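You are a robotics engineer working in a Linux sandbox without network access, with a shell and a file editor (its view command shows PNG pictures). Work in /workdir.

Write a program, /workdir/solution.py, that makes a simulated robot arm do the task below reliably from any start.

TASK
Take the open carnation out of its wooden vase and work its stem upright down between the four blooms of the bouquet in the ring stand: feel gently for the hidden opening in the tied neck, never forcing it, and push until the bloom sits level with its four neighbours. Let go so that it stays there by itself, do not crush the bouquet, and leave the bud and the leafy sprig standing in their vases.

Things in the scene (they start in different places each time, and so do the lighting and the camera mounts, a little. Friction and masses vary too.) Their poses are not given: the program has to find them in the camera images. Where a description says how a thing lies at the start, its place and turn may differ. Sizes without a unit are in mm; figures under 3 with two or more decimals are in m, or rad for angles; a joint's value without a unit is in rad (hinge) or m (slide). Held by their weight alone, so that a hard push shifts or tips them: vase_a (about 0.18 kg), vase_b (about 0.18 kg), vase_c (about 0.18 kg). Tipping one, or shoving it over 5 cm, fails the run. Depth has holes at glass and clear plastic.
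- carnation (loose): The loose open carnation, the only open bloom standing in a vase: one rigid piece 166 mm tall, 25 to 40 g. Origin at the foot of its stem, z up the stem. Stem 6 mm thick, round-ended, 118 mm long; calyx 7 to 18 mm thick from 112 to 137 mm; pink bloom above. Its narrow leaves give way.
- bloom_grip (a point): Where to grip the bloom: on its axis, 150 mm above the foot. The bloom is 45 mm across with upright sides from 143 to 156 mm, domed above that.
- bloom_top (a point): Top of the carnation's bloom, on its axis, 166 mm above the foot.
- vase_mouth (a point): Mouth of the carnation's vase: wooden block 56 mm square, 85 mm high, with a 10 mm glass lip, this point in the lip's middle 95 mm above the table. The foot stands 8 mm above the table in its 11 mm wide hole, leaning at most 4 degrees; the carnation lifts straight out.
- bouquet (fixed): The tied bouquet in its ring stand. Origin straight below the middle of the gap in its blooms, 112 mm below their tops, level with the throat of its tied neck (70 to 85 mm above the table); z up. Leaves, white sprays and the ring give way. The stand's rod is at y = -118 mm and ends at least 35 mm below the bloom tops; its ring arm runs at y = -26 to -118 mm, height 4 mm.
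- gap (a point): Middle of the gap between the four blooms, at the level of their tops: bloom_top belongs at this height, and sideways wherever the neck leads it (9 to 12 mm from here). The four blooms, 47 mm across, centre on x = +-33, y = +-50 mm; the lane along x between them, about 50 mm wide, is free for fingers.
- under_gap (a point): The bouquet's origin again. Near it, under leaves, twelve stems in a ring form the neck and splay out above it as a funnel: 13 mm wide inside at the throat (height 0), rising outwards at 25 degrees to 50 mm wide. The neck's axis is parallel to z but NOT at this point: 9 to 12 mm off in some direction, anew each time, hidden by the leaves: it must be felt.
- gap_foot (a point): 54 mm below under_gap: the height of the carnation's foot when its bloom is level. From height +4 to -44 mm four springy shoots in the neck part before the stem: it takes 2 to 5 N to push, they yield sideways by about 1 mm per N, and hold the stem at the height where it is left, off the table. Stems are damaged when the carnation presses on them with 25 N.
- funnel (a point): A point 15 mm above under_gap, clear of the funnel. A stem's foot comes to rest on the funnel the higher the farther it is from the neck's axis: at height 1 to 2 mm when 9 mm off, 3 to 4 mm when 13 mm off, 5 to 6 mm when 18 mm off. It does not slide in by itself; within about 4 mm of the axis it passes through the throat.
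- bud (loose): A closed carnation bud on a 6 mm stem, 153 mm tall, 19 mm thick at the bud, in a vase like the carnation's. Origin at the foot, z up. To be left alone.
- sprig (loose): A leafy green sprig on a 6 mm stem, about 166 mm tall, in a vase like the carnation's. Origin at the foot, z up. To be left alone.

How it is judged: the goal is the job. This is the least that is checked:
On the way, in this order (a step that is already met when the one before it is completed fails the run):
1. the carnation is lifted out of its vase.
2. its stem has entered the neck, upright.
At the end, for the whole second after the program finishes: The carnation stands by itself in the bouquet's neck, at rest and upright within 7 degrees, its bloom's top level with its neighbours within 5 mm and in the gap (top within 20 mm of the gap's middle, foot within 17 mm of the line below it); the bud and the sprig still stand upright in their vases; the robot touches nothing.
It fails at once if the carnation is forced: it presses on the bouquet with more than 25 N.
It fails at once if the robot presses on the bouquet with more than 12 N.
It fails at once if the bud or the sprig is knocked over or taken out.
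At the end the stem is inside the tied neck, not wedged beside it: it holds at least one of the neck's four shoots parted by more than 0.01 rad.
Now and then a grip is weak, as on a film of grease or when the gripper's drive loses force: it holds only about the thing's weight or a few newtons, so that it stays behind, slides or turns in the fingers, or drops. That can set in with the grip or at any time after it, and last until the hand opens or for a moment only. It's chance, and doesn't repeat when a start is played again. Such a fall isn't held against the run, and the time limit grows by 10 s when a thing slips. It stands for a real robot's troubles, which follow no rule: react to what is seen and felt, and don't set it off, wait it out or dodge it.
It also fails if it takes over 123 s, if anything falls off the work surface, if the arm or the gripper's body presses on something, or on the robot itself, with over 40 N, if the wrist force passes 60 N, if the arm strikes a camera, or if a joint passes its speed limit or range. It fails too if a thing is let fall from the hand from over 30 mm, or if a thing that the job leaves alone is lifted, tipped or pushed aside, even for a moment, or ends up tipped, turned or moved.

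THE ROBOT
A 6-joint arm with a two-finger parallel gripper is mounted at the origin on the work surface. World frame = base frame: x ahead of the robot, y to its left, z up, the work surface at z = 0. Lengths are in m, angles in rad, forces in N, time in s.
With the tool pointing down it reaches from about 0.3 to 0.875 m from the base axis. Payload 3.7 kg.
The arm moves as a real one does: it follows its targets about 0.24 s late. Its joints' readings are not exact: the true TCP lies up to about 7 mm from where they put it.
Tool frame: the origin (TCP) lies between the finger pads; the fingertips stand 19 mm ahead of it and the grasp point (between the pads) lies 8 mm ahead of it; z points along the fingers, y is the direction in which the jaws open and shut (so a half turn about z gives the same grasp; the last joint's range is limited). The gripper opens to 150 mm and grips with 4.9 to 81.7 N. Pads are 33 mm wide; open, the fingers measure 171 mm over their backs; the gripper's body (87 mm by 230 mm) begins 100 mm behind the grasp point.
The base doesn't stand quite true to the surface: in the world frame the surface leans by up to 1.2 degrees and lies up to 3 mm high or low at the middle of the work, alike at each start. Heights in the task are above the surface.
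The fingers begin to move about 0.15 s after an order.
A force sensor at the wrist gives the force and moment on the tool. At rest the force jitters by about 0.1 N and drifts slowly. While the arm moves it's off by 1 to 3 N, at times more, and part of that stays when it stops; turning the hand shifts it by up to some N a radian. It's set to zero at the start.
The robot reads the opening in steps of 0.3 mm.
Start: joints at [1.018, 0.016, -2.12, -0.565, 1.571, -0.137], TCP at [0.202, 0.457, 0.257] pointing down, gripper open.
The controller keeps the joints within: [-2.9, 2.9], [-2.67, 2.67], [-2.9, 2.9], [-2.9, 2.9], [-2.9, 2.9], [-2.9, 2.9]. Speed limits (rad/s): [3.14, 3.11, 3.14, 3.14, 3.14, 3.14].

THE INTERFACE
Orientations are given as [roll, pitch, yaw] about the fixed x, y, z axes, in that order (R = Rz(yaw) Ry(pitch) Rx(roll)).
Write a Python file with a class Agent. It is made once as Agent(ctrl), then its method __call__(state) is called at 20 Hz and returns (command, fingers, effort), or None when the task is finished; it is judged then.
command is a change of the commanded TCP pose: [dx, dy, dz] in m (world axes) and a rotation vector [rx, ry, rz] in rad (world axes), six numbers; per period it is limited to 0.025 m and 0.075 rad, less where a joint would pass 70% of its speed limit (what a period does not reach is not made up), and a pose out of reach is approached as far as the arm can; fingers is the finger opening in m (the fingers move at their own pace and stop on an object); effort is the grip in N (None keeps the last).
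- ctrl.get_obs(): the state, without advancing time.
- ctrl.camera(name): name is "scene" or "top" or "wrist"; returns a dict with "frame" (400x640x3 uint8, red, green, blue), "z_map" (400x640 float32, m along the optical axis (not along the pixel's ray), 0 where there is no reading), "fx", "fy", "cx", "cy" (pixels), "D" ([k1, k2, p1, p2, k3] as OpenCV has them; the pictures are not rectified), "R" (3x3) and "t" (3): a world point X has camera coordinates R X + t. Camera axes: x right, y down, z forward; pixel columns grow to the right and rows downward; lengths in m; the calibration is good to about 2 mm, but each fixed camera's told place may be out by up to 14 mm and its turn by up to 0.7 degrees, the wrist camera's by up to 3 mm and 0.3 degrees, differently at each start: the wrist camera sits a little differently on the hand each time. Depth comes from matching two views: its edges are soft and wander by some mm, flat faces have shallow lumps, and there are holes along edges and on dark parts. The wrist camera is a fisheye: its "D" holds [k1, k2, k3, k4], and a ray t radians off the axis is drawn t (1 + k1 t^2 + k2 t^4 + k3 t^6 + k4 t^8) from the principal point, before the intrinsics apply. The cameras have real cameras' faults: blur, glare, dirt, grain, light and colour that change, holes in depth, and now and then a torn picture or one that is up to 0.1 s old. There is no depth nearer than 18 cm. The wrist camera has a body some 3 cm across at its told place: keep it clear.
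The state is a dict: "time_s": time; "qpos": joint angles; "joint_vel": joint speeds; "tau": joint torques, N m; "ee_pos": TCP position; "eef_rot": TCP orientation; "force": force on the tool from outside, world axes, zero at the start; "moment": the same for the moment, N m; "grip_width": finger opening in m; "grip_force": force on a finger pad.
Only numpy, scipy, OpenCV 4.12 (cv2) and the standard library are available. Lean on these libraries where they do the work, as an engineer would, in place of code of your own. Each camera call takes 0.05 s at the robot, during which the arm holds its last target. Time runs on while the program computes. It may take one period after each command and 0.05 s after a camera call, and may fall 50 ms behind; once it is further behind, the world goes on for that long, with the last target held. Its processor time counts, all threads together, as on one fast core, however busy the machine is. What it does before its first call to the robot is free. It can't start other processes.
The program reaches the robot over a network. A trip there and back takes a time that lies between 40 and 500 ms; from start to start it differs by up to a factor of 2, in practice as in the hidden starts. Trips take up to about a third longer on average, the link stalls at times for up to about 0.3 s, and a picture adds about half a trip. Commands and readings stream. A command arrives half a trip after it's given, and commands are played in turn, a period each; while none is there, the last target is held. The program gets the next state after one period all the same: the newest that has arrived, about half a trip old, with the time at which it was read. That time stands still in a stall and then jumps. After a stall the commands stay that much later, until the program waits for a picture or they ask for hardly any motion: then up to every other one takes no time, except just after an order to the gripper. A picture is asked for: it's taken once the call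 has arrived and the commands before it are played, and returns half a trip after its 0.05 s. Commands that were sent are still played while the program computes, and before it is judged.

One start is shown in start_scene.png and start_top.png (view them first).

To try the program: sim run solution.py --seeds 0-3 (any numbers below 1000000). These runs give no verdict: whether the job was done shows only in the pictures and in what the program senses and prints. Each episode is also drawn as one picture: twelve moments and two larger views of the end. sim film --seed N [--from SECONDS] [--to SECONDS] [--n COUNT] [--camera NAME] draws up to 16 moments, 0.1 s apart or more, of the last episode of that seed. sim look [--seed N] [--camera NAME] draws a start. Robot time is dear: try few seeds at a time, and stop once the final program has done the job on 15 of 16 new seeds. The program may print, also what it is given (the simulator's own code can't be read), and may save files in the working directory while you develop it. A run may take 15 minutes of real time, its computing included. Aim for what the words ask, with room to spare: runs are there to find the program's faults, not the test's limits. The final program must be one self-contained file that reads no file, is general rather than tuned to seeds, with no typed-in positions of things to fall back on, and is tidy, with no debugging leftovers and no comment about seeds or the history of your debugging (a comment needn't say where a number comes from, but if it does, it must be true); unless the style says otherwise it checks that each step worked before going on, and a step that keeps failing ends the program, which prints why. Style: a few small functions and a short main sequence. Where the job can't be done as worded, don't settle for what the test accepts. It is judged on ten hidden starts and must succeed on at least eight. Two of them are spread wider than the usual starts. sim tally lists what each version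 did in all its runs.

View /workdir/start_scene.png

View /workdir/start_top.png

```bash
cd /workdir; ls -la; sim --help; sim run --help; sim film --help; sim look --help; nproc; python3 -V
```

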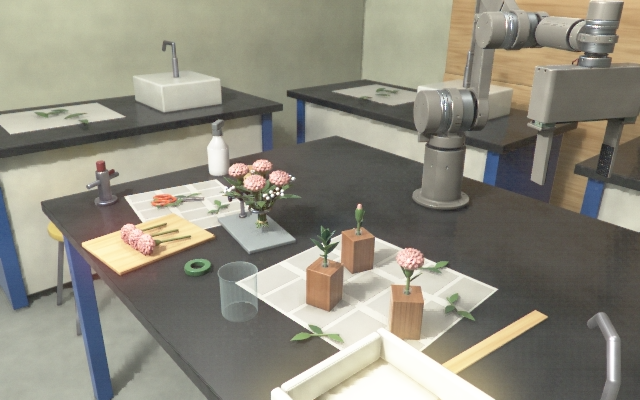

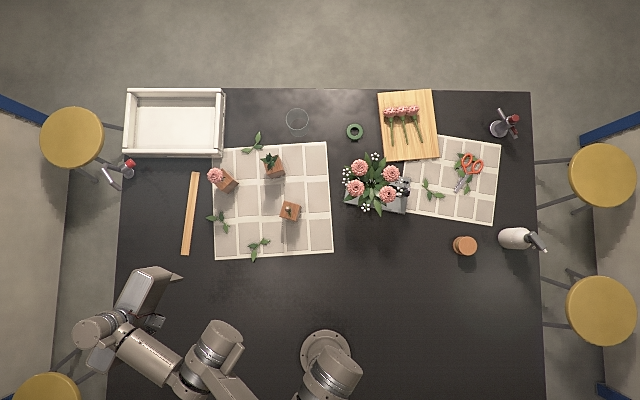

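```text
total 716
drwxr-xr-x  3 agent agent   4096 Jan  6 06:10 .
drwxr-xr-x 23 root  root    4096 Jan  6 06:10 ..
drwxr-xr-x  2 agent agent   4096 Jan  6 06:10 pics
-rw-r--r--  1 agent agent 356592 Jan  1  1970 start_scene.png
-rw-r--r--  1 agent agent 357029 Jan  1  1970 start_top.png
usage: sim [-h] {run,look,film,tally} ...

positional arguments:
  {run,look,film,tally}

options:
  -h, --help            show this help message and exit
usage: sim run [-h] [--seeds SEEDS] [--film] program

positional arguments:
  program

options:
  -h, --help     show this help message and exit
  --seeds SEEDS
  --film
usage: sim film [-h] [--seed SEED] [--from START] [--to STOP] [--n N]
                [--camera CAMERA]

options:
  -h, --help       show this help message and exit
  --seed SEED
  --from START
  --to STOP
  --n N
  --camera CAMERA
usage: sim look [-h] [--seed SEED] [--camera CAMERA]

options:
  -h, --help       show this help message and exit
  --seed SEED
  --camera CAMERA
4
Python 3.13.15
```

```bash
cd /workdir; for s in 1 2 3; do sim look --seed $s --camera top; done; sim look --seed 1 --camera wrist;  sim look --seed 2 --camera scene; ls pics; sim tally
```

```text
picture: /workdir/pics/look_1.png
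picture: /workdir/pics/look_2.png
picture: /workdir/pics/look_3.png
picture: /workdir/pics/look_4.png
picture: /workdir/pics/look_5.png
look_1.png
look_2.png
look_3.png
look_4.png
look_5.png
no runs yet
```

View /workdir/pics/look_1.png

View /workdir/pics/look_2.png

View /workdir/pics/look_3.png

View /workdir/pics/look_4.png

View /workdir/pics/look_5.png

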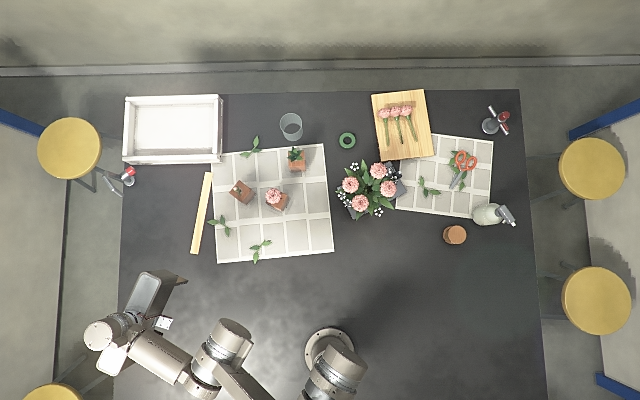

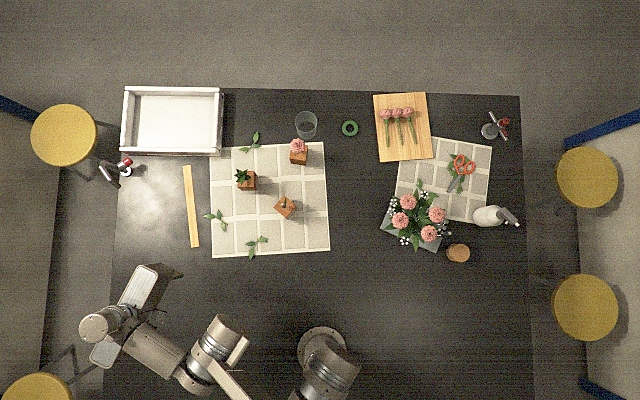

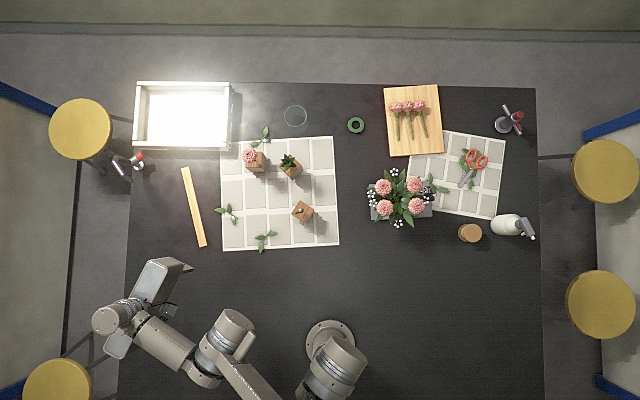

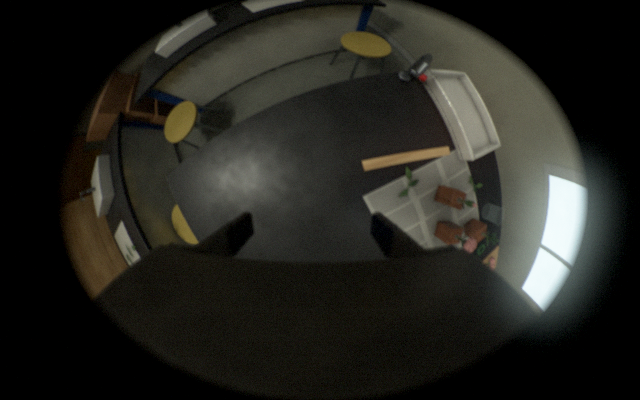

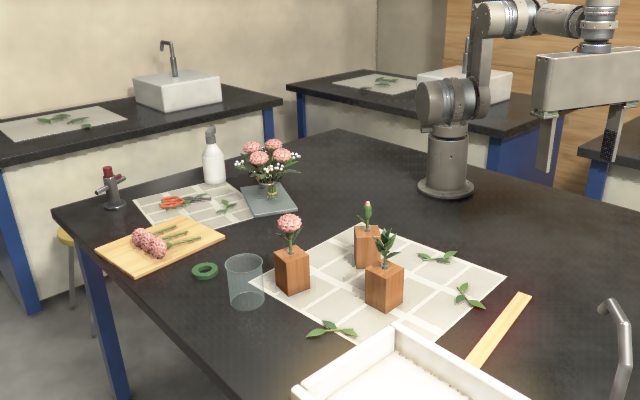

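```bash
cd /workdir; mkdir -p dev data; cat > dev/dump.py <<'E'
import pickle, time, os, numpy as np
class Agent:
    def __init__(s, ctrl): s.c=ctrl
    def __call__(s, st):
        d={n:s.c.camera(n) for n in ("top","scene","wrist")}
        d['st']=st; d['st2']=s.c.get_obs()
        k=len([f for f in os.listdir('/workdir/data') if f.startswith('start')])
        pickle.dump(d,open(f'/workdir/data/start_{k}_{os.getpid()}.pkl','wb'))
        np.set_printoptions(precision=4,suppress=True)
        print(st, d['st2']['time_s'])
        for n in ("top","scene","wrist"):
            c=d[n]; print(n,c['fx'],c['fy'],c['cx'],c['cy'],c['D'],-c['R'].T@c['t'],c['R'])
        return None
E
time sim run dev/dump.py --seeds 0-5; ls data pics
```

```text
seed 0: ran (3.77 s)
  peaks (forces smoothed over 0.04 s; joint_speed as a share of its limit): {'wrist_N': 0.02, 'joint_speed': 0.0}
  printed:
    {'time_s': 0.0, 'qpos': array([ 1.0182,  0.0164, -2.1196, -0.5643,  1.5708, -0.1368]), 'joint_vel': array([ 0.0021, -0.0009, -0.0029, -0.0007, -0.003 , -0.0001]), 'tau': array([  0.2187, -16.8685,  18.3638,  -4.838 ,   0.0003,   0.0215]), 'ee_pos': array([0.2019, 0.4573, 0.2572]), 'eef_rot': array([-3.1415,  0.0009,  1.155 ]), 'force': array([0., 0., 0.]), 'moment': array([-0.    , -0.0004,  0.0002]), 'grip_force': 0.0, 'grip_width': 0.149894} 2.2083
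    top 360.09444444444443 359.6388888888889 323.3777777777778 199.73888888888888 [-0.0562  0.0644  0.0006  0.0008 -0.0208] [0.385  0.027  1.2716] [[-0.0131 -0.9998  0.0172]
     [-0.993   0.011  -0.1177]
     [ 0.1174 -0.0187 -0.9929]]
    scene 513.8888888888889 513.8888888888889 319.5 199.5 [0. 0. 0. 0. 0.] [1.2359 0.8565 0.6353] [[-0.7484  0.6633 -0.0003]
     [ 0.2742  0.3089 -0.9107]
     [-0.604  -0.6816 -0.413 ]]
    wrist 180.91111111111113 161.01111111111112 319.3388888888889 203.19444444444443 [-0.0148 -0.0311  0.0097 -0.001 ] [0.242  0.5273 0.4461] [[ 0.9147 -0.404  -0.0014]
     [-0.3913 -0.8867  0.2462]
     [-0.1008 -0.2247 -0.9692]]
seed 1: ran (3.52 s)
  peaks (forces smoothed over 0.04 s; joint_speed as a share of its limit): {'wrist_N': 0.02, 'joint_speed': 0.0}
  printed:
    {'time_s': 0.0, 'qpos': array([ 1.0182,  0.0164, -2.1196, -0.5643,  1.5708, -0.1368]), 'joint_vel': array([-0.0005,  0.0009, -0.0024,  0.0007,  0.004 ,  0.003 ]), 'tau': array([  0.2302, -16.9385,  18.3902,  -4.8301,   0.0593,   0.0498]), 'ee_pos': array([0.2019, 0.4573, 0.2572]), 'eef_rot': array([-3.1415,  0.0009,  1.155 ]), 'force': array([0., 0., 0.]), 'moment': array([0.0047, 0.0031, 0.0018]), 'grip_force': 0.0, 'grip_width': 0.149894} 1.9833
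    top 360.09444444444443 359.6388888888889 323.3777777777778 199.73888888888888 [-0.0562  0.0644  0.0006  0.0008 -0.0208] [0.3567 0.0405 1.2865] [[-0.0201 -0.9998  0.0086]
     [-0.9918  0.0189 -0.1266]
     [ 0.1264 -0.011  -0.9919]]
    scene 513.8888888888889 513.8888888888889 319.5 199.5 [0. 0. 0. 0. 0.] [1.2428 0.8345 0.5912] [[-0.7385  0.6742 -0.007 ]
     [ 0.2734  0.2899 -0.9172]
     [-0.6164 -0.6793 -0.3984]]
    wrist 180.91111111111113 161.01111111111112 319.3388888888889 203.19444444444443 [-0.0148 -0.0311  0.0097 -0.001 ] [0.242  0.5273 0.4461] [[ 0.9147 -0.404  -0.0014]
     [-0.3913 -0.8867  0.2462]
     [-0.1008 -0.2247 -0.9692]]
seed 2: ran (3.77 s)
  peaks (forces smoothed over 0.04 s; joint_speed as a share of its limit): {'wrist_N': 0.02, 'joint_speed': 0.0}
  printed:
    {'time_s': 0.0, 'qpos': array([ 1.0182,  0.0164, -2.1196, -0.5643,  1.5708, -0.1368]), 'joint_vel': array([-0.0009, -0.0014,  0.003 ,  0.0022,  0.0022, -0.0028]), 'tau': array([  0.2188, -16.9856,  18.3617,  -4.8391,   0.0051,  -0.0383]), 'ee_pos': array([0.2018, 0.4573, 0.2572]), 'eef_rot': array([-3.1415,  0.0009,  1.155 ]), 'force': array([0., 0., 0.]), 'moment': array([-0.0001,  0.0007,  0.0005]), 'grip_force': 0.0, 'grip_width': 0.149894} 2.1667
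    top 360.09444444444443 359.6388888888889 323.3777777777778 199.73888888888888 [-0.0562  0.0644  0.0006  0.0008 -0.0208] [0.3749 0.0534 1.3023] [[ 0.0106 -0.9991  0.0405]
     [-0.9921 -0.0156 -0.1248]
     [ 0.1253 -0.0389 -0.9914]]
    scene 513.8888888888889 513.8888888888889 319.5 199.5 [0. 0. 0. 0. 0.] [1.2522 0.8702 0.6121] [[-0.747   0.6639 -0.0343]
     [ 0.2921  0.2815 -0.914 ]
     [-0.5971 -0.6928 -0.4043]]
    wrist 180.91111111111113 161.01111111111112 319.3388888888889 203.19444444444443 [-0.0148 -0.0311  0.0097 -0.001 ] [0.242  0.5273 0.4461] [[ 0.9147 -0.404  -0.0014]
     [-0.3913 -0.8867  0.2462]
     [-0.1008 -0.2247 -0.9692]]
seed 3: ran (3.78 s)
  peaks (forces smoothed over 0.04 s; joint_speed as a share of its limit): {'wrist_N': 0.02, 'joint_speed': 0.0}
  printed:
    {'time_s': 0.0, 'qpos': array([ 1.0182,  0.0164, -2.1196, -0.5643,  1.5708, -0.1368]), 'joint_vel': array([-0.0015,  0.0021,  0.0011,  0.0029, -0.0007, -0.0019]), 'tau': array([  0.1742, -17.0646,  18.3497,  -4.7792,   0.0303,  -0.0075]), 'ee_pos': array([0.2018, 0.4573, 0.2572]), 'eef_rot': array([-3.1414,  0.001 ,  1.155 ]), 'force': array([0., 0., 0.]), 'moment': array([-0.0037,  0.0006,  0.0028]), 'grip_force': 0.0, 'grip_width': 0.149894} 2.1917
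    top 360.09444444444443 359.6388888888889 323.3777777777778 199.73888888888888 [-0.0562  0.0644  0.0006  0.0008 -0.0208] [0.388  0.0378 1.2996] [[ 0.0236 -0.9996  0.0125]
     [-0.9954 -0.0247 -0.0922]
     [ 0.0924 -0.0102 -0.9957]]
    scene 513.8888888888889 513.8888888888889 319.5 199.5 [0. 0. 0. 0. 0.] [1.2546 0.8552 0.6152] [[-0.7473  0.664  -0.025 ]
     [ 0.2857  0.2871 -0.9143]
     [-0.5999 -0.6904 -0.4042]]
    wrist 180.91111111111113 161.01111111111112 319.3388888888889 203.19444444444443 [-0.0148 -0.0311  0.0097 -0.001 ] [0.242  0.5273 0.4461] [[ 0.9147 -0.404  -0.0014]
     [-0.3913 -0.8867  0.2462]
     [-0.1008 -0.2247 -0.9692]]
seed 4: ran (3.56 s)
  peaks (forces smoothed over 0.04 s; joint_speed as a share of its limit): {'wrist_N': 0.02, 'joint_speed': 0.0}
  printed:
    {'time_s': 0.0, 'qpos': array([ 1.0182,  0.0164, -2.1196, -0.5643,  1.5708, -0.1368]), 'joint_vel': array([-0.0002,  0.0011, -0.0003, -0.0008, -0.0017,  0.0007]), 'tau': array([  0.2095, -17.027 ,  18.3494,  -4.8179,  -0.0426,  -0.0291]), 'ee_pos': array([0.2018, 0.4573, 0.2572]), 'eef_rot': array([-3.1415,  0.001 ,  1.155 ]), 'force': array([0., 0., 0.]), 'moment': array([ 0.0007, -0.0012,  0.0057]), 'grip_force': 0.0, 'grip_width': 0.149894} 2.025
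    top 360.09444444444443 359.6388888888889 323.3777777777778 199.73888888888888 [-0.0562  0.0644  0.0006  0.0008 -0.0208] [0.3609 0.0269 1.2844] [[ 0.008  -1.     -0.0018]
     [-0.9914 -0.0077 -0.1309]
     [ 0.1309  0.0028 -0.9914]]
    scene 513.8888888888889 513.8888888888889 319.5 199.5 [0. 0. 0. 0. 0.] [1.2504 0.8779 0.6217] [[-0.7367  0.6759 -0.0202]
     [ 0.2749  0.272  -0.9222]
     [-0.6178 -0.685  -0.3862]]
    wrist 180.91111111111113 161.01111111111112 319.3388888888889 203.19444444444443 [-0.0148 -0.0311  0.0097 -0.001 ] [0.242  0.5273 0.4461] [[ 0.9147 -0.404  -0.0014]
     [-0.3913 -0.8867  0.2462]
     [-0.1008 -0.2247 -0.9692]]
seed 5: ran (3.78 s)
  peaks (forces smoothed over 0.04 s; joint_speed as a share of its limit): {'wrist_N': 0.02, 'joint_speed': 0.0}
  printed:
    {'time_s': 0.0, 'qpos': array([ 1.0182,  0.0164, -2.1196, -0.5643,  1.5708, -0.1368]), 'joint_vel': array([ 0.0012,  0.0041, -0.0011, -0.0024,  0.0011, -0.0002]), 'tau': array([  0.2148, -17.1248,  18.296 ,  -4.7933,  -0.0569,   0.025 ]), 'ee_pos': array([0.2018, 0.4573, 0.2572]), 'eef_rot': array([-3.1415,  0.0009,  1.155 ]), 'force': array([0., 0., 0.]), 'moment': array([-0.0055, -0.0019, -0.0005]), 'grip_force': 0.0, 'grip_width': 0.149894} 2.2333
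    top 360.09444444444443 359.6388888888889 323.3777777777778 199.73888888888888 [-0.0562  0.0644  0.0006  0.0008 -0.0208] [0.3727 0.0489 1.2751] [[-0.0216 -0.9992  0.0328]
     [-0.9933  0.0177 -0.1144]
     [ 0.1138 -0.035  -0.9929]]
    scene 513.8888888888889 513.8888888888889 319.5 199.5 [0. 0. 0. 0. 0.] [1.2463 0.8484 0.6196] [[-0.7642  0.645   0.0066]
     [ 0.2469  0.302  -0.9208]
     [-0.5959 -0.702  -0.39  ]]
    wrist 180.91111111111113 161.01111111111112 319.3388888888889 203.19444444444443 [-0.0148 -0.0311  0.0097 -0.001 ] [0.242  0.5273 0.4461] [[ 0.9147 -0.404  -0.0014]
     [-0.3913 -0.8867  0.2462]
     [-0.1008 -0.2247 -0.9692]]
6 run
data:
start_0_1176.pkl
start_1_1180.pkl
start_2_1178.pkl
start_3_1175.pkl
start_4_1820.pkl
start_5_1823.pkl

pics:
look_1.png
look_2.png
look_3.png
look_4.png
look_5.png

real	0m40.363s
user	0m0.044s
sys	0m0.029s
```

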